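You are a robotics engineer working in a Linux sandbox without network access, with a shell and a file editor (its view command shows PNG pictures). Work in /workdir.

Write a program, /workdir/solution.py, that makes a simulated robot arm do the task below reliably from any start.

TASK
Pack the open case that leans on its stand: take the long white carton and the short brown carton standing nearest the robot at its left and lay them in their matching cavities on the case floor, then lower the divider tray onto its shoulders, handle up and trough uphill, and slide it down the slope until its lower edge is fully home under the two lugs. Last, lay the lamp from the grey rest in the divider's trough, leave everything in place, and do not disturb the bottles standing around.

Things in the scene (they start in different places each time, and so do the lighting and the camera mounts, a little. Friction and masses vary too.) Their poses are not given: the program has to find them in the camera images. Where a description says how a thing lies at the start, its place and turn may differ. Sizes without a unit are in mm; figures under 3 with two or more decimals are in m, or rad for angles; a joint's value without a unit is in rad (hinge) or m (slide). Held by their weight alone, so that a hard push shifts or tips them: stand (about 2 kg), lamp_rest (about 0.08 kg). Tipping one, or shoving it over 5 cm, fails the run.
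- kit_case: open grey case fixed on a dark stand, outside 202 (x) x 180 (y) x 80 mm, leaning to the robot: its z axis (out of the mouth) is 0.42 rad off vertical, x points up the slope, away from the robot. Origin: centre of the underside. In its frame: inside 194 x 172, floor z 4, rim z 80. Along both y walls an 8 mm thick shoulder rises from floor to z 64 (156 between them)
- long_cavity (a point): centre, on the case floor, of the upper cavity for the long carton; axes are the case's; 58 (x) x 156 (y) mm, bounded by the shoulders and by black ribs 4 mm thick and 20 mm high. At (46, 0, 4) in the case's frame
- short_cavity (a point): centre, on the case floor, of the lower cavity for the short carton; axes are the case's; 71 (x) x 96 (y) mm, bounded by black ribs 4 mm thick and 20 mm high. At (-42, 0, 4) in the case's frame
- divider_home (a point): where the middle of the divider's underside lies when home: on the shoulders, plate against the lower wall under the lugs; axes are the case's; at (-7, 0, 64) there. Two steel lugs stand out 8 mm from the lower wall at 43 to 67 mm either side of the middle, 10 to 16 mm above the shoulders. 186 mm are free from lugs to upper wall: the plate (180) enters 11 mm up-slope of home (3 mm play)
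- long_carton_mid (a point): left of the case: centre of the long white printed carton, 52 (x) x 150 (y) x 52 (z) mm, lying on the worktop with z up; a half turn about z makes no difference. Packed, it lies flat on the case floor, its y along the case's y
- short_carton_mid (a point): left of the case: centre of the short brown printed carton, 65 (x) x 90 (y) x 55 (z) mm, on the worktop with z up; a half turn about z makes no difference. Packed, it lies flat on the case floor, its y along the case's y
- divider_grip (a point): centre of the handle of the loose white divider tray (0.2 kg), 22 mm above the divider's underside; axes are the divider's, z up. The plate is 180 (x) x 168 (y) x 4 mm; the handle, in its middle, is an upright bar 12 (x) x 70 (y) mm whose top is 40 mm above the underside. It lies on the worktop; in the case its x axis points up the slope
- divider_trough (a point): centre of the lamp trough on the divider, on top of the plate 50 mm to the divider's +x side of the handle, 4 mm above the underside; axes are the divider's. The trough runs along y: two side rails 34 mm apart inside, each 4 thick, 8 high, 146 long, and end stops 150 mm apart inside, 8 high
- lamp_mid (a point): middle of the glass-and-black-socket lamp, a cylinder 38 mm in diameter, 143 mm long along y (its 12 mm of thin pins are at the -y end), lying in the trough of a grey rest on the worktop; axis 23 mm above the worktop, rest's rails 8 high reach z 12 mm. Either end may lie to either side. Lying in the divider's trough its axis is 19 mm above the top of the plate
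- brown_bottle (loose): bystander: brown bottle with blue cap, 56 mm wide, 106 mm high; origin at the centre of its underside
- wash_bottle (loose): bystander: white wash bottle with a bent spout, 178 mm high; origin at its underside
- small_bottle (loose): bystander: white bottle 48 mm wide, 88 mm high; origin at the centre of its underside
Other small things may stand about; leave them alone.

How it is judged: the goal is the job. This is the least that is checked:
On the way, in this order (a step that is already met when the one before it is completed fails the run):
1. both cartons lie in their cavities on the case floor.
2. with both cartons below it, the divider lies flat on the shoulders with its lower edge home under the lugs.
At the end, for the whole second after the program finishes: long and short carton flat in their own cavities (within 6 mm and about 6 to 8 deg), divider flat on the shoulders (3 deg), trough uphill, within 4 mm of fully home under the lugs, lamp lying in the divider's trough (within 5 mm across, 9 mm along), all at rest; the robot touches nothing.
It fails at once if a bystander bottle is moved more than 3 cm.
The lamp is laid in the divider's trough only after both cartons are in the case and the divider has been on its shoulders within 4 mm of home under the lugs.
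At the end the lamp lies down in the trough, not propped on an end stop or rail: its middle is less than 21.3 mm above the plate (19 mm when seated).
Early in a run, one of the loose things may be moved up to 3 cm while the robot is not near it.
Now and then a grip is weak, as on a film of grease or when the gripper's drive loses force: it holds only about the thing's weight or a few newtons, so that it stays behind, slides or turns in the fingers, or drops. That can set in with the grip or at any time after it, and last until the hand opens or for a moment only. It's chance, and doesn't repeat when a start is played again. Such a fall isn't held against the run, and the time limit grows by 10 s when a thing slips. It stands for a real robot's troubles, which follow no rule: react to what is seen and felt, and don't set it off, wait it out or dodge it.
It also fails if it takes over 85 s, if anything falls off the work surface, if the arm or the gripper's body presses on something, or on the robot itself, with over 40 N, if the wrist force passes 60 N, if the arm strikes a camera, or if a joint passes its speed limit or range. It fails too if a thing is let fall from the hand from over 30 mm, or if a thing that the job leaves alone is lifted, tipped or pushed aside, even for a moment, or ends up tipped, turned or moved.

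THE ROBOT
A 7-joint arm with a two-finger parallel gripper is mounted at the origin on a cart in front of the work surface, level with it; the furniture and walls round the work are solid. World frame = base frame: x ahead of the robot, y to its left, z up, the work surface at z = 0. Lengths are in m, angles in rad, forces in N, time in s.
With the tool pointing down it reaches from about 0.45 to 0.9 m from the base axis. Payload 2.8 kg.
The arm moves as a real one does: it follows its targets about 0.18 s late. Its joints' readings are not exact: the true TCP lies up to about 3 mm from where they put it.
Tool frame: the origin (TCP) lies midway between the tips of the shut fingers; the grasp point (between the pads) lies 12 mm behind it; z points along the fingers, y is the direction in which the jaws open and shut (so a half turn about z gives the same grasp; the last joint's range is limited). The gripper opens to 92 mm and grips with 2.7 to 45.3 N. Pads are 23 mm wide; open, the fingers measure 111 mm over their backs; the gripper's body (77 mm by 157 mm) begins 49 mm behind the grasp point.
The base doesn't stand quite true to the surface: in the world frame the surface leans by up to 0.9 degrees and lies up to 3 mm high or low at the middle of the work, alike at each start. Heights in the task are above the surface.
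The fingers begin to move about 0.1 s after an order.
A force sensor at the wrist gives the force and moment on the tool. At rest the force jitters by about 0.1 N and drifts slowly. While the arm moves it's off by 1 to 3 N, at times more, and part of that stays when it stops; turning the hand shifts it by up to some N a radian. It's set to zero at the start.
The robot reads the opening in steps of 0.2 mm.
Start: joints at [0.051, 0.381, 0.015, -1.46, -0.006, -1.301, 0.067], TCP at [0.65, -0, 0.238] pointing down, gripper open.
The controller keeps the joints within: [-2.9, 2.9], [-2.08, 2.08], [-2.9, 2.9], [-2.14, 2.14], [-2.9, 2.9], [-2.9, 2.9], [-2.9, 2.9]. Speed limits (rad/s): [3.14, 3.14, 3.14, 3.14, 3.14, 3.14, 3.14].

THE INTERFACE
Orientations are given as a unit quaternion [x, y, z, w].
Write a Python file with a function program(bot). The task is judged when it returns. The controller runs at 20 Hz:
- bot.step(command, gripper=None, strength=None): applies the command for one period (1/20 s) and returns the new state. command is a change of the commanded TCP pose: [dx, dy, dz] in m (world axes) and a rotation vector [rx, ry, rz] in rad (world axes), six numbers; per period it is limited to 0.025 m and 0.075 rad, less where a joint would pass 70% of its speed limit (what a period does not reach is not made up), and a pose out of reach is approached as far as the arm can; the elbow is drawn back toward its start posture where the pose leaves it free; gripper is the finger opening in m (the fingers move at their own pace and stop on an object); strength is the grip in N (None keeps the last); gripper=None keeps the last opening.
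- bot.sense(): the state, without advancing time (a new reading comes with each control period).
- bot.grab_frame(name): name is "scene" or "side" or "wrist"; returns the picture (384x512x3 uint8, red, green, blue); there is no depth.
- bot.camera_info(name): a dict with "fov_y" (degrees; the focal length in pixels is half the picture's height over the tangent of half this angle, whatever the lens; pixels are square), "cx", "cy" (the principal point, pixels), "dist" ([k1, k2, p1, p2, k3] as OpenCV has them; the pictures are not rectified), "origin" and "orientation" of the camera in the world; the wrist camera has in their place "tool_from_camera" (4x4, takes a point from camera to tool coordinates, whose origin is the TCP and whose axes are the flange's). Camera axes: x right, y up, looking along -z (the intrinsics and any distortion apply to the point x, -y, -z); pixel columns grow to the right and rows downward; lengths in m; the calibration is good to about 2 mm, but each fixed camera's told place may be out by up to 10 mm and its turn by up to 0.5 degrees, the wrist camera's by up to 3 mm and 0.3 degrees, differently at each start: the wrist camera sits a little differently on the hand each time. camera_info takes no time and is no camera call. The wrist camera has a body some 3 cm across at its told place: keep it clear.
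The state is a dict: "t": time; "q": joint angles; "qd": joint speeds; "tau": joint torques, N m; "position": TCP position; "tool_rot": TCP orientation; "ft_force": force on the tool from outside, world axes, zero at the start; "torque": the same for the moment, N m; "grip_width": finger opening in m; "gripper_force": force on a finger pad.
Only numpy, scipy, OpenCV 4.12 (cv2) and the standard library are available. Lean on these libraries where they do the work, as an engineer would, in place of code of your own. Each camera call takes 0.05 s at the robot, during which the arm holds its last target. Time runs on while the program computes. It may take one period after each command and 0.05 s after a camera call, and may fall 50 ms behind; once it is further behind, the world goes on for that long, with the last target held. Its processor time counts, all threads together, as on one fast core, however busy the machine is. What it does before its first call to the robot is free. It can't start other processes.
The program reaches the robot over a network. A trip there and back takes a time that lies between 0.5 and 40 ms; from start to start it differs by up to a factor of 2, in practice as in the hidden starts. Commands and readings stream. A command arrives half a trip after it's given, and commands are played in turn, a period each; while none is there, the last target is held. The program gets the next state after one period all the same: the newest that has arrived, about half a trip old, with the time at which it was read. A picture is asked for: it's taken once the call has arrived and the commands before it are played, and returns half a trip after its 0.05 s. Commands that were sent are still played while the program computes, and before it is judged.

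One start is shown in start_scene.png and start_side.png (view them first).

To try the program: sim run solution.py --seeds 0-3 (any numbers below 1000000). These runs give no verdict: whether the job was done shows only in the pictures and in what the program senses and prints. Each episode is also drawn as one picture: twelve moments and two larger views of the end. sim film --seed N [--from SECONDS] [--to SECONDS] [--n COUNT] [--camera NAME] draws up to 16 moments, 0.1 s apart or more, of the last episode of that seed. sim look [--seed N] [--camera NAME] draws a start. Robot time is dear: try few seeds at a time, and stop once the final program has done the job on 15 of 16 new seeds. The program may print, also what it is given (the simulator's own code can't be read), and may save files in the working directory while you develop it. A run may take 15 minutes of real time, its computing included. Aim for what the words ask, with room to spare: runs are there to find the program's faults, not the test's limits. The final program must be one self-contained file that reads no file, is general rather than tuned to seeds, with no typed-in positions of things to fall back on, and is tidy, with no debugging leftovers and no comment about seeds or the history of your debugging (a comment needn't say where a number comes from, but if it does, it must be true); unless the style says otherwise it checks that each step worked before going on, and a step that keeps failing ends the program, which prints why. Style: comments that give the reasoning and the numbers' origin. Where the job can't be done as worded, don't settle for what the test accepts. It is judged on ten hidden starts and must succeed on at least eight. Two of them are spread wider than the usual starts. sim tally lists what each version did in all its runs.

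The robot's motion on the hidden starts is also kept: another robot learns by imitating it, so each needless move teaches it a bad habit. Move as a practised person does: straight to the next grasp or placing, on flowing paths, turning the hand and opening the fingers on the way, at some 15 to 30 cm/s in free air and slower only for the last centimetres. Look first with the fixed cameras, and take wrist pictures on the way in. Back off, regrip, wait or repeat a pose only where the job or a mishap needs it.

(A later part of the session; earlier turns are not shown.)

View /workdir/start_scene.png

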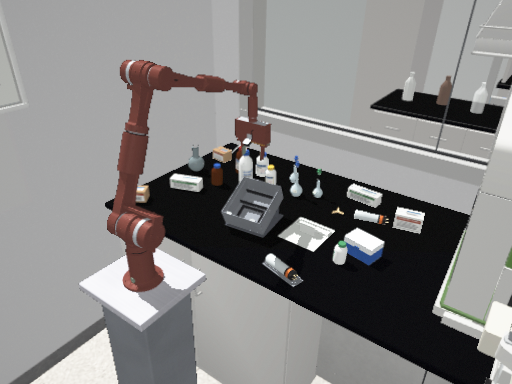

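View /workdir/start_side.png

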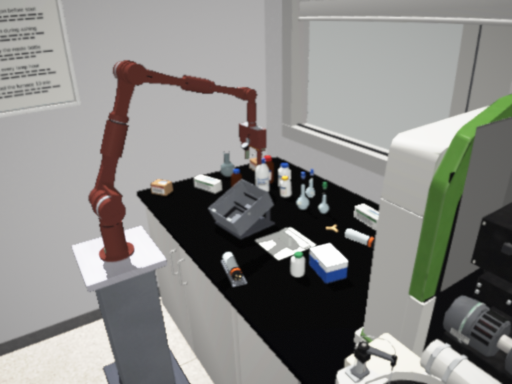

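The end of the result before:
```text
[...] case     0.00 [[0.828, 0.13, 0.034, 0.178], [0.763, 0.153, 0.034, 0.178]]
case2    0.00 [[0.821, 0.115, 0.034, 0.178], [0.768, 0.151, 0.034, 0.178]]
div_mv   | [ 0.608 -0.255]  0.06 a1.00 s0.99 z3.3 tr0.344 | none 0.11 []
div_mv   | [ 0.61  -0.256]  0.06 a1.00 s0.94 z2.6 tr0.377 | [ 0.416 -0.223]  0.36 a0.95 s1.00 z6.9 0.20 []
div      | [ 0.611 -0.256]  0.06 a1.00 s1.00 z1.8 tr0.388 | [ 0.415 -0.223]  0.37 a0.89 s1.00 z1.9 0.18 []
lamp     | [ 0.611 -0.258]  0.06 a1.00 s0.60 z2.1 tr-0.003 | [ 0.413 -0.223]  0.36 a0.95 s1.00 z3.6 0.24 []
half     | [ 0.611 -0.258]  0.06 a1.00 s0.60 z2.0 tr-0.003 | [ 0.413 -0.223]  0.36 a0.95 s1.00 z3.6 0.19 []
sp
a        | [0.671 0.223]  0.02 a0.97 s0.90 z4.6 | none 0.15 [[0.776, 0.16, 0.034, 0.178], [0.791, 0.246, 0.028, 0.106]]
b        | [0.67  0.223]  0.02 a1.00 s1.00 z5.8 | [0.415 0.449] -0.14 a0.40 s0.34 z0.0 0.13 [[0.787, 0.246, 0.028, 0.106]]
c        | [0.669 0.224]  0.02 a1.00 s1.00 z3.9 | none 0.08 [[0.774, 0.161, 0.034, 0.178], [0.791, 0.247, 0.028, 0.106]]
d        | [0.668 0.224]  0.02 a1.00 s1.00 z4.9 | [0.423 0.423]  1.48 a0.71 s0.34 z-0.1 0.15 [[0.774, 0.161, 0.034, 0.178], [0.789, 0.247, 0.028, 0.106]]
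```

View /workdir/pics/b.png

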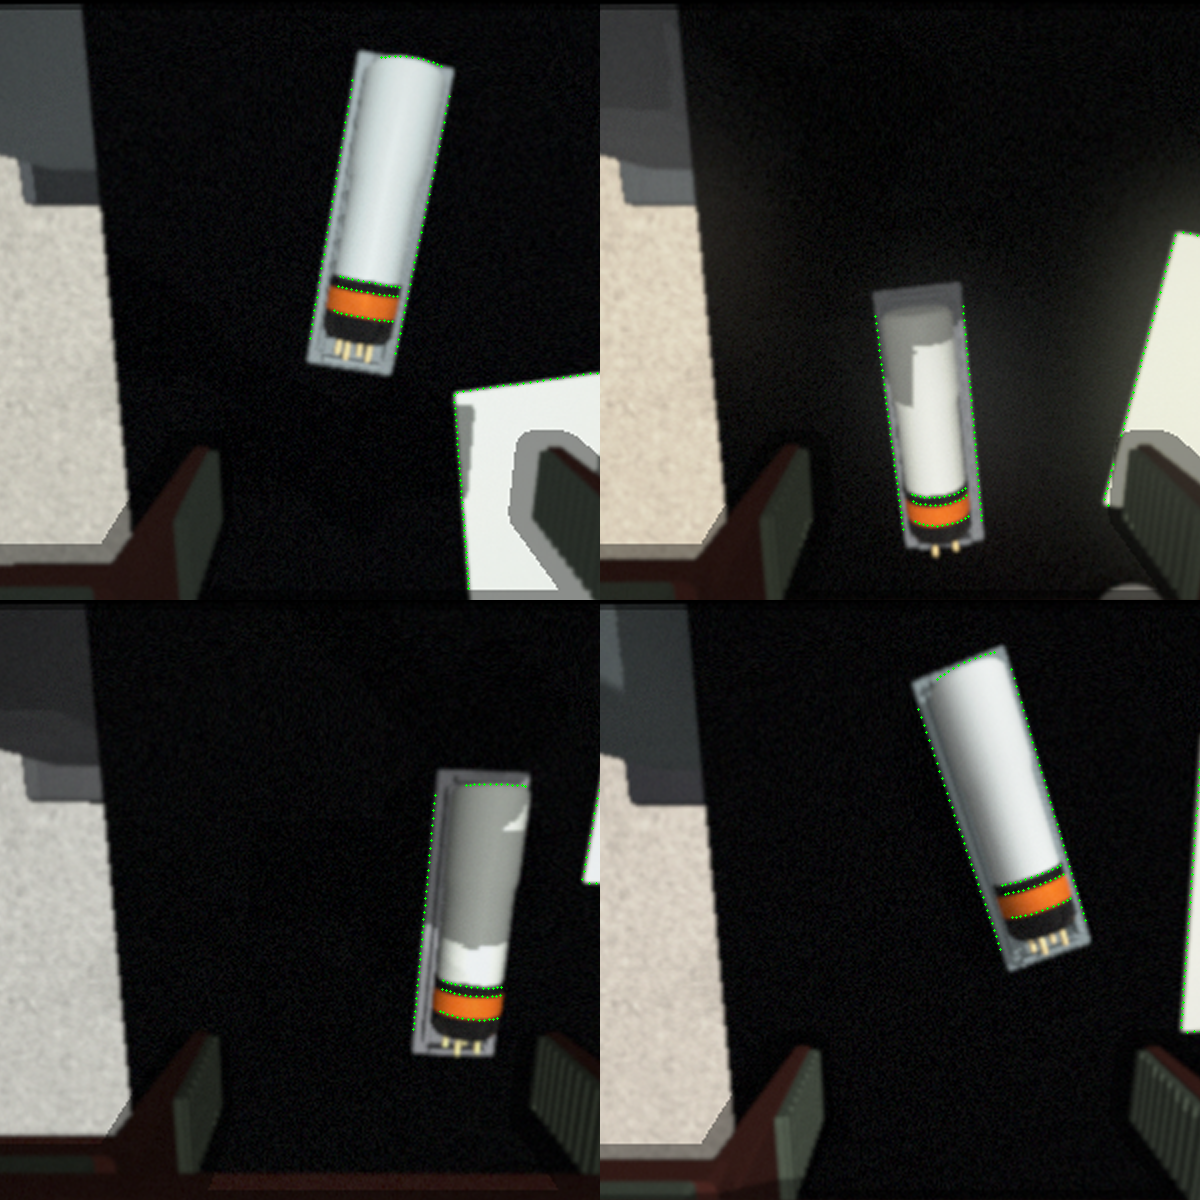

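```bash
cd /workdir; python3 - <<'E'
s=open('p1_vision.py').read()
a=s.index('class Thing');b=s.index('CASE = case_shape()')
s=s[:a]+'''@dataclass
class Thing:
    name: str
    shape: Blocks
    rest: float  # height of its origin over the worktop
    colour: object  # test for its telling colour,
    mark: np.ndarray  # where on it that colour is,
    mark_size: float  # over what width,
    mark_share: float  # and how much of it labels and glare leave at the least
    width: float  # between the jaws
    tip: float  # height of the fingertips over its origin when gripped
    opening: float  # of the jaws on the way down to it
    strength: float
    symmetric: bool = True  # whether it may be packed after a half turn
    pose: np.ndarray = None  # in the world, when last seen lying
    in_hand: np.ndarray = None  # in the tool frame, while it is held


def make_things():
    # Cartons: 23 mm of pad on them leaves the hand's body 14 mm over the rim when they are in.
    # Divider: tips 2 mm over the trough's rails. Lamp: tips 4 mm over the rails, and the pads
    # still reach past its axis. Grips are ten times the weight or more, yet let a thing slip
    # before the wrist is overloaded.
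    return (Thing("long carton", carton_shape(52, 150, 52), 0.026, is_white, Z * 0.026, 0.06, 0.5,
                  width=0.052, tip=0.003, opening=0.076, strength=22),
            Thing("short carton", carton_shape(65, 90, 55), 0.0275, is_brown, Z * 0.0275, 0.065, 0.2,
                  width=0.065, tip=0.004, opening=0.088, strength=22),
            Thing("divider", divider_shape(), 0.0, is_white, Z * 0.004, 0.11, 0.5,
                  width=0.012, tip=0.014, opening=0.034, strength=32, symmetric=False),
            Thing("lamp", LampShape(in_rest=True), 0.023, is_orange, Y * LampShape.BAND_Y + Z * 0.014,
                  0.025, 0.15, width=0.036, tip=-0.007, opening=0.062, strength=22))


'''+s[b:]
s=s.replace("import time\n","import time\nfrom dataclasses import dataclass\n")
s=s.replace(">= 0.15 * free.sum()",">= thing.mark_share * free.sum()").replace(" (labels and glare can take most of it)","")
s=s.replace("ON_WORKTOP = (0.02, 0.02, 0.003, 0.006, 0.006, 0.2)  # 3 mm, 0.3 degrees: the camera mount's error","ON_WORKTOP = (0.02, 0.02, 0.002, 0.006, 0.006, 0.2)  # only the camera mount's error lifts or tilts it")
s=s.replace('''def trough_side''','''def find_again(view, thing, others):
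    """The thing within 6 cm of where it was thought to be, from a wrist picture."""
    poses = [on_worktop(thing.pose[:2, 3], heading(thing.pose) + yaw, thing.rest) for yaw in span(0.3, 0.06)]
    found = search(view, thing.shape, poses, flat_shifts(0.06, 0.004), 2.5, others, keep=2)
    matches = [fit(view, thing.shape, T, ON_WORKTOP, others, (6, 4, 3, 2)) for T in found]
    return best_of(match for match in matches if shows_colour(view, thing, match.pose))


def trough_side''')
open('p1_vision.py','w').write(s)
E
cat > p2_motion.py <<'E'


# ---------------------------------------------------------------- moving the arm

# A hand pose is also written as six coordinates that can be added: the TCP, the tool
# axis's swing from straight down (about x and y), and the yaw. The yaw is counted from
# the arm's own bearing, so a turn never takes the last joint through its limit.
DOWN = np.diag([1.0, -1, -1])


def to_poses(coords):
    c = np.atleast_2d(coords)
    T = np.tile(np.eye(4), (len(c), 1, 1))
    T[:, :3, :3] = turn(c[:, 3:6] * (1, 1, 0)) @ turn(c[:, 5:6] * Z) @ DOWN
    T[:, :3, 3] = c[:, :3]
    return T


def to_pose(coords):
    return to_poses(coords)[0]


def to_coords(T):
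    axis = np.cross(-Z, T[:3, 2])
    swing = axis / np.sinc(np.arccos(np.clip(-T[2, 2], -1, 1)) / np.pi)
    bearing = np.arctan2(T[1, 3], T[0, 3])
    yaw = bearing + wrap(heading(turn(-swing) @ T[:3, :3]) - bearing)
    return np.r_[T[:3, 3], swing[:2], yaw]


def ease(u):
    return 0.5 - 0.5 * np.cos(np.pi * np.clip(u, 0, 1))


def stroke_time(delta):
    """Peaks of 32 cm/s, 1.25 rad/s and 1 m/s^2 stay inside the controller's limits per period."""
    length, angle = np.linalg.norm(delta[:3]), np.linalg.norm(delta[3:])
    return max(np.pi / 2 * length / 0.32, np.pi / 2 * angle / 1.25, np.pi * np.sqrt(length / 2), 0.3)


def tool_pose(state):
    return frame(state["position"], Rot.from_quat(state["tool_rot"]).as_matrix())


class Arm:
    """The hand's path is the sum of smooth strokes, which may overlap."""

    PERIOD = 0.05
    DELAY, LAG = 0.06, 0.12  # the arm's 0.18 s, as dead time and a first-order lag

    def __init__(self, bot):
        self.bot = bot
        self.cameras = {name: bot.camera_info(name) for name in ("scene", "side", "wrist")}
        self.state = bot.sense()
        self.goal = to_coords(tool_pose(self.state))  # where the strokes end
        self.strokes = []  # (change of coordinates, start, duration)
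        self.clock = 0.0
        self.sent = [(self.state["t"], self.goal)]
        self.expected, self.trim = self.goal, np.zeros(6)
        self.touching = False
        self.opening, self.strength, self.held = None, None, None
        self.owed, self.busy_since = 0.0, time.process_time()

    @property
    def pose(self):
        return tool_pose(self.state)

    def path(self, ahead):
        """The planned coordinates at the given times from now."""
        t = self.clock + np.atleast_1d(ahead)[:, None]
        return self.goal - sum((delta * (1 - ease((t - start) / duration))
                                for delta, start, duration in self.strokes), np.zeros((len(t), 6)))

    def left(self):
        """What is still to go, as coordinates."""
        return self.goal - self.path(0)[0]

    def time_left(self):
        return max((start + duration - self.clock for _, start, duration in self.strokes), default=0.0)

    def stroke(self, delta, duration=None, delay=0.0):
        self.strokes.append((delta, self.clock + delay, duration or stroke_time(delta)))
        self.goal = self.goal + delta

    def go(self, pose, duration=None, delay=0.0):
        self.stroke(to_coords(pose) - self.goal, duration, delay)

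    def shift(self, vector, duration=None):
        self.stroke(np.r_[vector, 0, 0, 0], duration)

    def steer(self, pose):
        """Blend a corrected goal into the motion under way."""
        delta = to_coords(pose) - self.goal
        self.stroke(delta, max(stroke_time(delta), 0.7 * self.time_left()))

    def stop(self):
        """Give up the rest of the motion where the hand is now; this also eases a contact."""
        self.goal, self.strokes = to_coords(self.pose), []

    def tick(self):
        self.clock += self.PERIOD + self.owed
        self.owed = 0.0
        self.strokes = [s for s in self.strokes if s[1] + s[2] > self.clock]
        last = self.sent[-1][1]
        change = self.path(0)[0] + self.trim - last
        change /= max(1, np.linalg.norm(change[:3]) / 0.024, np.linalg.norm(change[3:]) / 0.072)
        command = last + change
        self.receive(self.bot.step(difference(to_pose(command), to_pose(last)), self.opening, self.strength),
                     command)
        if self.held and self.state["grip_width"] < self.held.width - 0.006:
            raise Mishap(f"the {self.held.name} slipped out of the fingers")

    def receive(self, state, command):
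        """The controller drops what it cannot reach, and the elbow's swivel pulls the hand
        aside. Both show as a gap to the lag model, which is trimmed away when slow and free."""
        elapsed = state["t"] - self.state["t"]
        self.state, self.busy_since = state, time.process_time()
        self.sent = self.sent[-4:] + [(state["t"], command)]
        times, commands = zip(*self.sent)
        due = np.array([np.interp(state["t"] - self.DELAY + self.PERIOD / 2, times, c) for c in zip(*commands)])
        self.expected = due + (self.expected - due) * np.exp(-elapsed / self.LAG)
        if not self.touching:
            gap = self.expected - to_coords(self.pose)
            gap[5] = wrap(gap[5])
            behind = (command - self.expected) * (1, 1, 1, 0.2, 0.2, 0.2)
            self.trim += (gap - self.trim) * 0.25 / (1 + (np.linalg.norm(behind) / 0.012) ** 2)

    def pace(self):
        """Called between sums: send the next command before its period runs out."""
        if time.process_time() - self.busy_since > 0.03:
            self.tick()

    def run_until(self, done):
        while self.strokes and not done():
            self.tick()

    def finish(self, early=0.0):
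        self.run_until(lambda: self.time_left() <= early)

    def wait(self, seconds):
        for _ in range(round(seconds / self.PERIOD)):
            self.tick()

    def look(self, camera="wrist"):
        """A picture, without stopping: the period it takes is made up around it."""
        if self.strokes:
            self.owed = 0.035
            self.tick()
        before = self.state
        rgb = self.bot.grab_frame(camera)
        self.receive(self.bot.sense(), self.sent[-1][1])
        self.owed = 0.035
        if camera != "wrist":
            return View(rgb, self.cameras[camera], pace=self.pace)
        # The picture shows the start of the call's 0.05 s.
        back = 0.05 / max(self.state["t"] - before["t"], 0.05)
        tool = nudged(self.pose, back * difference(tool_pose(before), self.pose))
        return View(rgb, self.cameras[camera], tool, self.state["grip_width"], self.pace)

    def press(self, direction, creep, speed, limit=4.5):
        """Play out the strokes, then creep on along the direction, until something pushes back.
        Returns the force and moment of that contact, or None if nothing was met.
        The sensor wanders by up to 3 N in motion, so changes from its recent level count.
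        The arm yields 1 mm to 5 N; at a sideways push it gives way by itself."""
        def wrench():
            return np.r_[self.state["ft_force"], self.state["torque"]]

        level, pushed, lingered = wrench(), 0, 0
        while lingered < 4:  # the arm's lag
            if creep > 0 and self.time_left() < 0.25:
                self.goal = self.goal + np.r_[direction * speed * self.PERIOD, 0, 0, 0]
                creep -= speed * self.PERIOD
            lingered += creep <= 0 and not self.strokes
            self.tick()
            change = wrench() - level
            against = -change[:3] @ direction
            aside = change[:3] + against * direction
            pushed = pushed + 1 if against > 0.6 * limit else 0
            if against > limit or pushed > 2:
                self.stop()
                self.touching = True
                return change
            if np.linalg.norm(aside) > 3.5:
                self.goal = self.goal + np.r_[aside * 0.05 * MM, 0, 0, 0]
            elif not pushed:
                level += 0.12 * change
        return None

    def close_on(self, thing):
        self.opening, self.strength = 0.0, thing.strength
        self.wait(0.2)
        for _ in range(20):
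            width = self.state["grip_width"]
            self.tick()
            if abs(width - self.state["grip_width"]) < 0.3 * MM and width < thing.opening - 0.004:
                break
        if abs(self.state["grip_width"] - thing.width) > 0.004:
            raise Mishap(f"the jaws closed to {self.state['grip_width'] / MM:.0f} mm, not on the {thing.name}")
        self.held = thing

    def open_to(self, opening):
        self.held, self.opening = None, opening
        for _ in range(12):
            self.tick()
            if self.state["grip_width"] > opening - 0.004:
                break
        self.touching = False


# ---------------------------------------------------------------- room to move

def box_points(lo, hi, step=0.02):
    """Points on the surface of a box's bottom and upright edges."""
    xs, ys, zs = (np.linspace(a, b, int((b - a) / step) + 2) for a, b in zip(lo, hi))
    ends = [(lo[k], hi[k]) for k in range(3)]
    return np.r_[grid(xs, ends[1], ends[2]), grid(ends[0], ys, ends[2]), grid(ends[0], ends[1], zs)]


def hand_points(opening):
    body, *fingers = np.array(hand_boxes(opening)) * MM
    camera = np.array([0.0705, -0.016, -0.144])
    return np.concatenate([box_points(*body), grid(*zip(camera - 0.016, camera + 0.016))]
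                          + [grid(*zip(*box)) for box in fingers])


def gaps(poses, points, case, bottles):
    """For each tool pose, how far the points (tool frame) stay from the case and the bottles."""
    world = np.einsum("nij,pj->npi", poses[:, :3, :3], points) + poses[:, None, :3, 3]
    local = apply(inv(case), world)
    outside = [np.stack([np.abs(local[..., 0]) - 0.101, np.abs(local[..., 1]) - 0.09, local[..., 2] - RIM], -1)]
    for x, y, radius, height in bottles:
        outside.append(np.stack([np.hypot(world[..., 0] - x, world[..., 1] - y) - radius,
                                 world[..., 2] - height], -1))
    return np.min([np.linalg.norm(np.maximum(q, 0), axis=-1) + np.minimum(q.max(-1), 0)
                   for q in outside], axis=(0, 2))


def reach_to_spare(hand):
    """The elbow's limit keeps the wrist (295 mm behind the TCP) away from the base. These
    radii, from the arm's fitted kinematics, need about 1 rad of elbow swivel."""
    wrist = apply(hand, -Z * 0.295)
    return np.hypot(*wrist[:2]) - np.interp(wrist[2], (0.34, 0.40, 0.47), (0.385, 0.372, 0.362))
E
cat > p3_task.py <<'E'


# ---------------------------------------------------------------- the job

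# The hand on a thing: pointing down, jaws along its x, the camera on its +y side.
SQUARE = np.array([[0, 1, 0], [1, 0, 0], [0, 0, -1.0]])
MARGIN = 0.018  # kept from the case and the bottles when travelling
HOVER = 0.075  # over a grasp, where the way down begins
HOME = frame((-0.007, 0, 0.064))  # the divider in the case
TRIES = 4


class Job:
    def __init__(self, bot, things):
        self.long, self.short, self.divider, self.lamp = things
        self.arm = Arm(bot)
        self.case = None
        self.bottles = []
        self.packed = {}  # name -> (thing, its pose in the case's frame)

    def run(self):
        self.first_look()
        for thing, place in ((self.long, self.place_carton), (self.short, self.place_carton),
                             (self.divider, self.place_divider), (self.lamp, self.place_lamp)):
            for attempt in range(TRIES):
                try:
                    if attempt:
                        self.recover(thing)
                    self.fetch(thing)
                    place(thing)
                    break
                except Mishap as mishap:
                    print(f"{self.arm.state['t']:.1f} s: {mishap}")
            else:
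                self.arm.held = None
                return f"gave up on the {thing.name} after {TRIES} tries"
        self.arm.finish()
        return "packed"

    # ---- looking

    def first_look(self):
        self.start_views = [self.arm.look(name) for name in ("scene", "side", "wrist")]
        scene, side, wrist = self.start_views
        match = find_case_afar(scene)
        if match.agree < 0.55:
            match = best_of([match, find_case_afar(side)])
        if match.agree < 0.4:
            raise Mishap("the case is not to be seen")
        self.case = match.pose
        self.note_bottles(wrist)

    def zone(self, thing):
        """The cartons lie left of the case, the rest right of it. The spare carton and lamp
        further back are out of these bounds."""
        y = self.case[1, 3]
        return (0.26, 0.73, y + 0.1, 0.52) if thing in (self.long, self.short) else (0.26, 0.72, -0.55, y - 0.08)

    def in_the_way(self, but=None):
        """What may hide a part of what is looked for."""
        things = [(thing.shape, self.case @ T) for thing, T in self.packed.values() if thing is not but]
        return things + [(CASE, self.case)]

    def spot(self, thing, views, zone):
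        best = Match()
        for view in views:
            best = best_of([best, find_on_worktop(view, thing, zone, self.in_the_way())])
            if best.merit > 0.93:
                break
        return best

    def note_bottles(self, view):
        for bottle in find_bottles(view):
            self.bottles = [b for b in self.bottles if np.hypot(b[0] - bottle[0], b[1] - bottle[1]) > 0.04]
            self.bottles.append(bottle)

    def measure_case(self, view, wide=False):
        others = self.in_the_way()[:-1]
        if self.arm.held:
            others.append((self.arm.held.shape, view.tool @ self.arm.held.in_hand))
        if wide:
            match = find_case_near(view, self.case, others)
        else:
            match = fit(view, CASE, self.case, (0.002, 0.002, 0.001, 0.003, 0.003, 0.01), others, (3, 2, 2))
        good = match.agree > 0.62 and match.seen > (0.25 if wide else 0.08)
        if good:
            self.case = match.pose
        return good

    def measure_in_hand(self, view, thing):
        """The jaws leave a thing free only to slide along the pads and to turn about their axis."""
        spread = (0.005, 0.002, 0.003, 0.005, 0.03, 0.005)
        T, axes = view.tool @ thing.in_hand, view.tool[:3, :3]
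        match = fit(view, thing.shape, T, spread, reaches=(8, 5, 3, 2), axes=axes)
        if match.agree < 0.7:
            pivot = frame(-Z * 0.012)
            poses = [view.tool @ pivot @ frame(R=turn(Y * a)) @ inv(pivot) @ thing.in_hand for a in span(0.6, 0.1)]
            shifts = grid(span(0.018, 0.003), span(0.002, 0.002), np.arange(-0.009, 0.022, 0.003)) @ axes.T
            match = best_of([match] + [fit(view, thing.shape, T, spread, reaches=(8, 5, 3, 2), axes=axes)
                                       for T in search(view, thing.shape, poses, shifts, 3, keep=3)])
        if match.agree < 0.55:
            return None
        now = inv(view.tool) @ match.pose
        change, thing.in_hand = difference(now, thing.in_hand), now
        return change

    # ---- moving about

    def gaps(self, coords):
        points = hand_points(self.arm.opening or self.arm.state["grip_width"])
        if self.arm.held:
            thing = self.arm.held
            load = box_points(*thing.shape.corners[[0, -1]], step=0.025)
            points = np.r_[points, apply(thing.in_hand, load)]
        self.arm.pace()
        return gaps(to_poses(coords), points, self.case, self.bottles)

    def travel(self, pose, lift=0.0):
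        """Up, across and down in one arc: as low, and with as much overlap, as there is room for."""
        arm = self.arm
        start, end = arm.goal, to_coords(pose)
        across = (end - start) * (1, 1, 0, 1, 1, 1)
        crossing = stroke_time(across)
        gap_now, gap_end = self.gaps(np.array([arm.path(0)[0], end]))

        def clear(path):
            """Near its two ends, a path can have no more room than they do."""
            away = [np.linalg.norm(path[:, :2] - p[:2], axis=1) for p in (start, end)]
            need = np.minimum(np.minimum(gap_now + 0.5 * away[0], gap_end + 0.25 * away[1]) - 0.003, MARGIN)
            return (self.gaps(path) >= need).all()

        def with_strokes(*strokes):
            t = np.linspace(0, max(delay + duration for _, duration, delay in strokes), 26)
            return arm.path(t) + sum(d * ease((t[:, None] - delay) / duration) for d, duration, delay in strokes)

        up = np.eye(6)[2]
        rise = max(lift, end[2] - start[2], 0)
        while rise < 0.3 and not clear(start + up * rise + np.linspace(0, 1, 20)[:, None] * across):
            rise += 0.012
        rising = (up * rise, stroke_time(up * rise), 0.0)
        # With a load, the first 2 cm go straight up, out of whatever it lay in or next to.
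        wait = 0.3 if arm.held else 0.0
        longest = max(rising[1], arm.time_left())
        while wait < longest and not clear(with_strokes(rising, (across, crossing, wait))):
            wait += 0.1
        drop = up * (end[2] - start[2] - rise)
        sinking = stroke_time(drop) * 1.2
        sink_at = max(wait + crossing + 0.2 - sinking, rising[1] if rise else 0)
        while sink_at < wait + crossing and not clear(
                with_strokes(rising, (across, crossing, wait), (drop, sinking, sink_at))):
            sink_at += 0.1
        for stroke in (rising, (across, crossing, wait), (drop, sinking, sink_at)):
            if np.linalg.norm(stroke[0]) > 1e-5:
                arm.stroke(*stroke)

    def until_within(self, distance):
        self.arm.run_until(lambda: np.linalg.norm(self.arm.left()[:2]) < distance
                           and abs(self.arm.left()[5]) < 0.6)

    # ---- picking up

    def grip(self, thing, shift=0.0, lean=0.0):
        """The hand in the thing's frame, shifted along its y and leaning about the jaws' axis."""
        pads = frame((0, shift, thing.tip + 0.012 + 0.01 * abs(lean)), turn(X * lean) @ SQUARE)
        return pads @ frame(Z * 0.012)

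    def choose_grasp(self, thing):
        """The hand's pose for the grasp. It is square and central unless that leaves too little
        room beside a bottle or the case, or puts the divider's home out of reach."""
        # Of the two ways round, take the one with the camera to the left, if the last joint allows.
        def awkward(flip):
            hand = to_coords(thing.pose @ flip @ self.grip(thing))
            return abs(hand[5] - np.pi / 2) + 10 * (abs(hand[5] - np.arctan2(hand[1], hand[0])) > 2.85)

        flip = min((np.eye(4), HALF_TURN), key=awkward)
        if thing is self.divider:
            def cost(shift, lean):
                home = self.case @ HOME @ flip @ self.grip(thing, shift, lean)
                return abs(lean) + 100 * max(0, -reach_to_spare(home))
            options = grid([0], span(0.45, 0.075))
        elif thing is self.lamp:
            return thing.pose @ flip @ self.grip(thing)
        else:
            points = hand_points(thing.opening)

            def cost(shift, lean):
                hand = thing.pose @ flip @ self.grip(thing, shift, lean)
                way_in = np.array([hand @ frame(-Z * back) for back in (0, HOVER / 2, HOVER)])
                room = gaps(way_in, points, self.case, self.bottles).min()
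                return abs(shift) + 0.2 * abs(lean) + 10 * max(0, 0.015 - room)
            options = grid(span(0.03 if thing is self.long else 0.015, 0.015), span(0.2, 0.1))
        return thing.pose @ flip @ self.grip(thing, *min(options, key=lambda option: cost(*option)))

    def take_pose(self, thing, match, view):
        thing.pose = match.pose
        if thing is self.divider:
            # Until the trough has been seen, it is taken to be on the far side.
            side = trough_side(view, thing.pose) if view.tool is not None else 0
            if side < -0.05 or (side < 0.05 and not self.trough_seen and thing.pose[0, 0] < 0):
                thing.pose = thing.pose @ HALF_TURN
            self.trough_seen |= abs(side) > 0.05

    def look_around(self, thing, zone):
        """For a thing the fixed cameras cannot see: look down on the zone from above."""
        for x in np.clip((zone[1] - 0.15, zone[0] + 0.15), 0.48, 0.7):
            self.travel(frame((x, (zone[2] + zone[3]) / 2 - 0.03, 0.26), SQUARE))
            self.until_within(0.04)
            view = self.arm.look()
            self.note_bottles(view)
            match = self.spot(thing, [view], zone)
            if match.merit > 0.75:
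                return self.take_pose(thing, match, view)
        raise Mishap(f"the {thing.name} is not to be seen")

    def fetch(self, thing):
        arm = self.arm
        self.trough_seen = False
        if thing.pose is None:
            match = self.spot(thing, [self.start_views[k] for k in (0, 2, 1)], self.zone(thing))
            if match.merit > 0.75:
                self.take_pose(thing, match, self.start_views[0])
            else:
                self.look_around(thing, self.zone(thing))
        arm.opening = thing.opening
        above = frame(-Z * HOVER)
        self.travel(self.choose_grasp(thing) @ above)

        # First picture, from high up: the thing may be some centimetres off, or have been moved.
        self.until_within(0.05)
        view = arm.look()
        match = find_again(view, thing, self.in_the_way())
        if match.merit < 0.75:
            match = self.spot(thing, [view], self.zone(thing))
        if match.merit > 0.75:
            self.take_pose(thing, match, view)
        else:
            self.look_around(thing, self.zone(thing))
        self.note_bottles(view)
        hover = self.choose_grasp(thing) @ above
        if np.linalg.norm(to_coords(hover)[:2] - arm.goal[:2]) > 0.07:
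            self.travel(hover)
        else:
            arm.steer(hover)

        # Second picture, close and slow, for the last millimetres.
        arm.finish(early=0.35)
        view = arm.look()
        match = fit(view, thing.shape, thing.pose, ON_WORKTOP, self.in_the_way(), (6, 4, 3, 2))
        if match.agree < 0.7:
            match = find_again(view, thing, self.in_the_way())
        if match.agree < 0.6:
            raise Mishap(f"the {thing.name} is not where it was")
        thing.pose = on_worktop(match.pose[:2, 3], heading(match.pose), thing.rest)
        self.note_bottles(view)
        grasp = self.choose_grasp(thing)
        if np.linalg.norm((to_coords(grasp @ above) - arm.goal) * (1, 1, 1, 0.1, 0.1, 0.1)) > 0.008:
            arm.steer(grasp @ above)
            arm.finish(early=0.2)
        else:
            arm.go(grasp @ above, 0.35)
        arm.go(grasp, 0.95)
        arm.finish(early=0.6)
        if arm.press(grasp[:3, 2], 0, 0, limit=7) is not None and np.linalg.norm(arm.pose[:3, 3] - grasp[:3, 3]) > 0.005:
            raise Mishap(f"the fingers met something on the way down to the {thing.name}")
        arm.close_on(thing)
        arm.touching = False
        thing.in_hand = inv(arm.pose) @ thing.pose
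        thing.in_hand[1, 3] = 0  # the jaws have centred it
        if thing is self.lamp:
            thing.shape.in_rest = False

    # ---- putting in

    def hand_for(self, thing, seat, height=0.0):
        """The hand's pose that holds the thing at the seat (case frame), so high above it."""
        options = [self.case @ frame(Z * height) @ seat @ flip @ inv(thing.in_hand)
                   for flip in (np.eye(4), HALF_TURN)[:1 + thing.symmetric]]
        return max(options, key=lambda hand: hand[1, 0])  # camera to the left

    def carry(self, thing, seat, height, measure):
        """Bring the thing to the height over its seat, measuring it and the case on the way."""
        arm = self.arm
        lying = arm.goal[2]
        self.travel(self.hand_for(thing, seat(), height), lift=0.06)
        arm.run_until(lambda: arm.state["position"][2] > lying + 0.04)
        view = arm.look()
        change = self.measure_in_hand(view, thing)
        if change is None or np.linalg.norm(change[:3]) > 0.012 or np.linalg.norm(change[3:]) > 0.1:
            raise Mishap(f"the {thing.name} is slipping in the fingers")
        arm.steer(self.hand_for(thing, seat(), height))

        self.until_within(0.07)
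        view = arm.look()
        measure(view, True)
        arm.steer(self.hand_for(thing, seat(), height))
        arm.finish(early=0.15)

    def lower(self, thing, seat, height, measure, slack):
        """From the height down to the seat, until it is felt. A contact more than the slack
        too high is an edge caught: lift off, look again and shy away from that side."""
        arm = self.arm
        aim = np.zeros(3)
        for _ in range(TRIES):
            view = arm.look()
            if self.measure_in_hand(view, thing) is None:
                raise Mishap(f"the {thing.name} has shifted in the fingers")
            measure(view, False)
            down = -self.case[:3, 2]
            target = frame(aim) @ seat()
            seated = self.hand_for(thing, target)
            above = self.hand_for(thing, target, height)
            off = np.linalg.norm((to_coords(above) - arm.goal) * (1, 1, 1, 0.1, 0.1, 0.1))
            arm.go(above, 0.3 + 15 * off)
            if off > 0.004:
                arm.finish(early=0.1)
            arm.go(self.hand_for(thing, target, 0.006), 0.65 + 10 * height)
            contact = arm.press(down, 0.011, 0.016)
            short = (seated[:3, 3] - arm.pose[:3, 3]) @ down
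            if short < slack:
                return
            print(f"{arm.state['t']:.1f} s: the {thing.name} caught {short / MM:.0f} mm above its seat")
            lever = self.case[:3, :3].T @ np.cross(contact[:3], contact[3:]) * (1, 1, 0)
            aim -= 0.0015 * lever / (np.linalg.norm(lever) + 1e-9)
            height = short + 0.01
            arm.shift(-down * 0.01, 0.35)
            arm.finish()
            arm.touching = False
        raise Mishap(f"the {thing.name} does not go in")

    def let_go(self, thing, opening):
        """Open, draw back along the fingers, and take a picture as their tips pass the rim."""
        arm = self.arm
        arm.open_to(opening)
        top = 0.104 if thing in (self.divider, self.lamp) else RIM  # the divider's handle

        def depth():
            return top - apply(inv(self.case), arm.path(0)[0, :3])[2]

        arm.shift(-arm.pose[:3, 2] * (depth() + 0.05))
        arm.run_until(lambda: depth() < -0.022)
        return arm.look()

    def check_packed(self, view, thing, seat, tolerance):
        spread = (0.004, 0.004, 0.003, 0.02, 0.02, 0.03)
        match = fit(view, thing.shape, self.case @ seat, spread, self.in_the_way(), (5, 3, 2), self.case[:3, :3])
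        lies = inv(self.case) @ match.pose
        off = difference(lies, seat)
        if match.agree < 0.5 or (np.abs(off[:3]) > tolerance).any() or np.linalg.norm(off[3:]) > 0.08:
            raise Mishap(f"the {thing.name} is not seen to lie right")
        self.packed[thing.name] = thing, lies

    def place_carton(self, thing):
        middle = 0.046 if thing is self.long else -0.042
        half = thing.shape.corners[-1]
        flat = frame((middle, 0, 0.004 + half[2]))

        def seat():
            """Flat, if the arm can tilt that far. Near the base it cannot: then the carton goes
            in on its uphill edge, centred between the 20 mm ribs, and settles as the jaws open."""
            for short_of in np.arange(0, 0.31, 0.02):
                edge = middle + half[0] * np.cos(short_of) - 0.01 * np.tan(short_of)
                T = frame((edge, 0, 0.004), turn(Y * short_of)) @ frame((-half[0], 0, half[2]))
                if reach_to_spare(self.hand_for(thing, T)) > 0:
                    break
            return T

        height = RIM + 0.012
        self.carry(thing, seat, height, self.measure_case)
        self.lower(thing, seat, height, self.measure_case, slack=0.008)
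        view = self.let_go(thing, thing.width + 0.016)
        self.packed[thing.name] = thing, flat
        self.measure_case(view)
        del self.packed[thing.name]
        self.check_packed(view, thing, flat, (0.006, 0.006, 0.006))

    def place_divider(self, thing):
        arm = self.arm
        entry = frame(X * 0.011) @ HOME

        def measure(view, afar):
            if not afar:
                self.measure_case(view)

        height = RIM + 0.012 - HOME[2, 3]
        self.carry(thing, lambda: entry, height, measure)
        self.lower(thing, lambda: entry, height, measure, slack=0.006)
        start, downhill = arm.pose[:3, 3], -self.case[:3, 0]
        arm.shift(self.case[:3, 2] * 0.0004, 0.1)  # so that friction is not taken for the wall
        arm.wait(0.15)
        arm.shift(downhill * 0.005, 0.4)
        arm.press(downhill, 0.011, 0.014)
        if (arm.pose[:3, 3] - start) @ downhill < 0.006:
            raise Mishap("the divider does not slide home")
        view = self.let_go(thing, 0.03)
        self.check_packed(view, thing, HOME, (0.003, 0.004, 0.005))

    def place_lamp(self, thing):
        def seat():
            """In the trough, nearly against the lower rail, which it would roll to. Being round,
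            it needs no more of the case's tilt than the arm can reach."""
            plate = self.packed[self.divider.name][1]
            for short_of in np.arange(0, 0.21, 0.02):
                T = frame((plate[0, 3] + 0.0495, plate[1, 3], HOME[2, 3] + 0.023), turn(Y * short_of))
                if reach_to_spare(self.hand_for(thing, T)) > 0:
                    break
            return T

        def measure(view, afar):
            self.measure_case(view)

        height = 0.045
        self.carry(thing, seat, height, measure)
        self.lower(thing, seat, height, measure, slack=0.004)
        lies = inv(self.case) @ self.arm.pose @ thing.in_hand
        view = self.let_go(thing, 0.052)
        self.check_packed(view, thing, lies, (0.004, 0.006, 0.005))

    def recover(self, thing):
        raise SystemExit


def program(bot):
    cv2.setNumThreads(1)
    things = make_things()
    try:
        print(Job(bot, things).run())
    except Mishap as mishap:
        print("stopped:", mishap)
E
sed -i 's/^@dataclass$/@dataclass(eq=False)/' p1_vision.py
cat > dbgtail.py <<'E'

# ---- debug wrapper
import pickle as _pk, os as _os
np.set_printoptions(precision=1,suppress=True,linewidth=200)
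_L={'steps':[],'views':[],'fits':[],'ev':[]}
_fit=fit;_look=Arm.look;_tick=Arm.tick;_press=Arm.press;_prog=program
def fit(view,shape,T,spread,others=(),*a,**k):
    m=_fit(view,shape,T,spread,others,*a,**k)
    if hasattr(view,'k'):
        _,uv,_,s=view.edge_points(shape,m.pose,others)
        nm='case' if shape is CASE else 'lamp' if isinstance(shape,LampShape) else 'div' if len(shape.lo)==3 else 'long' if shape.hi[0,1]>.07 else 'short'
        _L['fits'].append((view.k,nm,m.pose,m.agree,m.seen,uv[s],T))
    return m
def look(self,camera='wrist'):
    v=_look(self,camera);v.k=len(_L['views']);_L['views'].append((self.state['t'],camera,v.rgb.astype('u1'),v.tool,self.state['grip_width'],self.cameras[camera]));return v
def tick(self):
    try:_tick(self)
    finally:_L['steps'].append((self.state,self.path(0)[0],self.trim.copy(),self.held.name if self.held else None))
    _hook(self)
def _hook(arm):pass
def press(self,*a,**k):
    r=_press(self,*a,**k);_L['ev'].append((self.state['t'],'press',None if r is None else r[:3].round(1),(apply(inv(_J[0].case),self.pose[:3,3]) if not self.held else (inv(_J[0].case)@self.pose@self.held.in_hand)[:3,3])*1e3));return r
Arm.look=look;Arm.tick=tick;Arm.press=press
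_J=[];_init=Job.__init__
def init(self,*a):_J.append(self);_init(self,*a)
Job.__init__=init
def program(bot):
    try:_prog(bot)
    except SystemExit:print('exit')
    except Exception:
        import traceback;print(traceback.format_exc())
    k=len(_os.listdir('runs'));_pk.dump(_L,open('runs/%d.pkl'%k,'wb'));print('run',k)
E
cat > mk.sh <<'E'
cd /workdir; mkdir -p runs; cat p1_vision.py p2_motion.py p3_task.py > solution.py; cat solution.py dbgtail.py > dbg.py; python3 -m py_compile dbg.py
E
cat > an.py <<'E'
import pickle,sys,cv2,numpy as np
from scipy.spatial.transform import Rotation as Rot
np.set_printoptions(precision=1,suppress=True,linewidth=200)
L=pickle.load(open(f'runs/{sys.argv[1]}.pkl','rb'));o=[];t0,t1=(float(sys.argv[2]),float(sys.argv[3])) if len(sys.argv)>3 else (0,999)
case=np.eye(4)
for k,(t,cam,rgb,tool,w,info) in enumerate(L['views']):
    best={}
    for f in L['fits']:
        if f[0]==k and (f[1] not in best or f[3]*min(1,f[4]/.6)>=best[f[1]][3]*min(1,best[f[1]][4]/.6)):best[f[1]]=f
    if 'case' in best and best['case'][3]>.6:case=best['case'][2]
    if cam!='wrist' or not t0<=t<=t1:continue
    im=rgb.copy();s=''
    for n,f in best.items():
        for u in f[5]:im[int(u[1]+.5),int(u[0]+.5)]=(0,255,0) if n=='case' else (255,0,255)
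        T=f[2];h=np.linalg.inv(tool)@T;c=np.linalg.inv(case)@T;tag='w'
        if n!='case' and np.linalg.norm(h[:3,3])<.04:T=h@np.eye(4);T[:3,:3]=T[:3,:3]@np.array([[0,1,0],[1,0,0],[0,0,-1]]);tag='hand'
        elif n!='case' and np.abs(c[:2,3]).max()<.1:T=c;tag='incase'
        s+=' | %s %s %s %s a%.2f s%.2f'%(n,tag,T[:3,3]*1e3,np.degrees(Rot.from_matrix(T[:3,:3]).as_euler('ZYX')),f[3],f[4])
    print(k,'%.1f'%t,s);cv2.putText(im,'%d %.1f'%(k,t),(5,375),0,.7,(255,255,0),2);o.append(im)
for e in L['ev']:print(*e)
n=5 if len(o)>16 else 4 if len(o)>9 else 3
o+=[o[0]*0]*(-len(o)%n);im=np.vstack([np.hstack(o[i:i+n]) for i in range(0,len(o),n)])
cv2.imwrite('pics/a.png',im[...,::-1])
E
sh mk.sh; sim run dbg.py --seeds 1-1; python3 an.py 0
```

```text
seed 1: ran (28.32 s)
  peaks (forces smoothed over 0.04 s; joint_speed as a share of its limit): {'wrist_N': 15.74, 'joint_speed': 0.45}
  printed:
    22.8 s: the divider caught 15 mm above its seat
    24.2 s: the divider caught 14 mm above its seat
    25.3 s: the divider caught 13 mm above its seat
    26.6 s: the divider caught 15 mm above its seat
    27.0 s: the divider does not go in
    exit
    run 0
seed 1 drawn, picture: /workdir/pics/film_21_1.png
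1 run
2 0.2 
3 2.1  | long w [626.1 185.2  30.7] [-14.5   0.6  -0.5] a1.00 s1.00
4 2.5  | long w [625.8 184.4  30.1] [-15.    0.6  -0.4] a1.00 s1.00
5 4.7  | long hand [-1.6 -1.5 -0.2] [-0.1  0.3 -0.2] a1.00 s0.37
6 5.4  | case w [637.4 -57.6  58.3] [  9.2 -23.4   0. ] a0.82 s0.21
7 5.8  | long hand [-1.4 -1.5 -0.4] [-0.2  0.4 -0.2] a0.97 s0.38 | case w [636.8 -53.9  57.3] [ 10.  -23.4  -0.2] a0.92 s0.54
8 8.4  | case w [636.1 -54.6  58.8] [  9.9 -23.4  -0.1] a0.87 s0.56 | long incase [43.2  1.4 30.6] [-0.1 -0.1 -0.3] a1.00 s0.74
9 10.1  | short w [469.5 280.2  33.3] [-19.    0.5  -0.5] a1.00 s1.00
10 10.4  | short w [469.1 281.3  31.7] [-19.2   0.5  -0.4] a1.00 s1.00
11 12.5  | short hand [-0.8 -1.4  0.9] [ 0.   0.8 -0.2] a1.00 s0.50
12 13.6  | case w [637.8 -56.6  58.4] [ 10.  -23.4  -0.1] a0.66 s0.17
13 14.2  | short hand [-9.9 -4.2  6.2] [  0.  -12.2  -0.2] a0.72 s0.53 | case w [637.3 -55.1  58.4] [ 10.  -23.4  -0.1] a0.88 s0.52
14 17.3  | case w [637.2 -56.2  58.4] [ 10.  -23.4  -0.1] a0.82 s0.40 | short incase [-43.    0.   26.1] [-0.3  0.1  0.7] a0.55 s1.00
15 18.6  | div w [ 582.5 -328.2    6.5] [-9.   0.6 -0.4] a1.00 s0.48
16 18.8  | div w [ 583.8 -324.4    6.7] [-8.8  0.6 -0.4] a1.00 s0.73
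17 20.9  | div hand [-0.3 -1.6 11.5] [-0.  -0.2 -0.2] a1.00 s0.65
18 21.6 
19 22.2  | div hand [-0.3 -1.5 11.5] [-0.  -0.2 -0.2] a1.00 s0.65 | case w [637.6 -56.2  58.3] [ 10.2 -23.4  -0.1] a0.97 s0.17
20 23.2  | div hand [-0.4 -1.5 11.6] [-0.  -0.1 -0.2] a1.00 s0.65 | case w [638.9 -55.3  57.9] [ 10.4 -23.5  -0.2] a0.75 s0.34
21 24.6  | div hand [ 0.5 -2.  11.6] [ 0.   1.3 -0.1] a1.00 s0.65 | case w [638.9 -55.3  57.6] [ 10.4 -23.5  -0.2] a0.82 s0.30
22 25.7  | div hand [ 2.  -1.9 11.3] [ 0.   4.3 -0.1] a1.00 s0.66 | case w [638.9 -55.2  57.8] [ 10.4 -23.5  -0.2] a0.81 s0.32
3.6917 press None [ 14.9 236.9 -38.8]
7.5333 press [-5.6  0.9  6.1] [46.8  0.9 30.2]
11.525 press None [-109.   360.2   18.5]
16.475 press [-5.2 -0.8  7. ] [-42.8  -0.1  34.2]
19.9583 press None [-108.6 -255.4   -0.5]
22.8083 press [-6.1  1.3  8.9] [ 2.4 -4.1 78.6]
24.1917 press [-1.5 -0.1  5.1] [ 5.9 -0.8 77.8]
25.2667 press [-2.   0.1  7.8] [ 6.  -2.1 77.5]
26.65 press [-3.   0.6  3.8] [ 6.2 -3.8 79.1]
```

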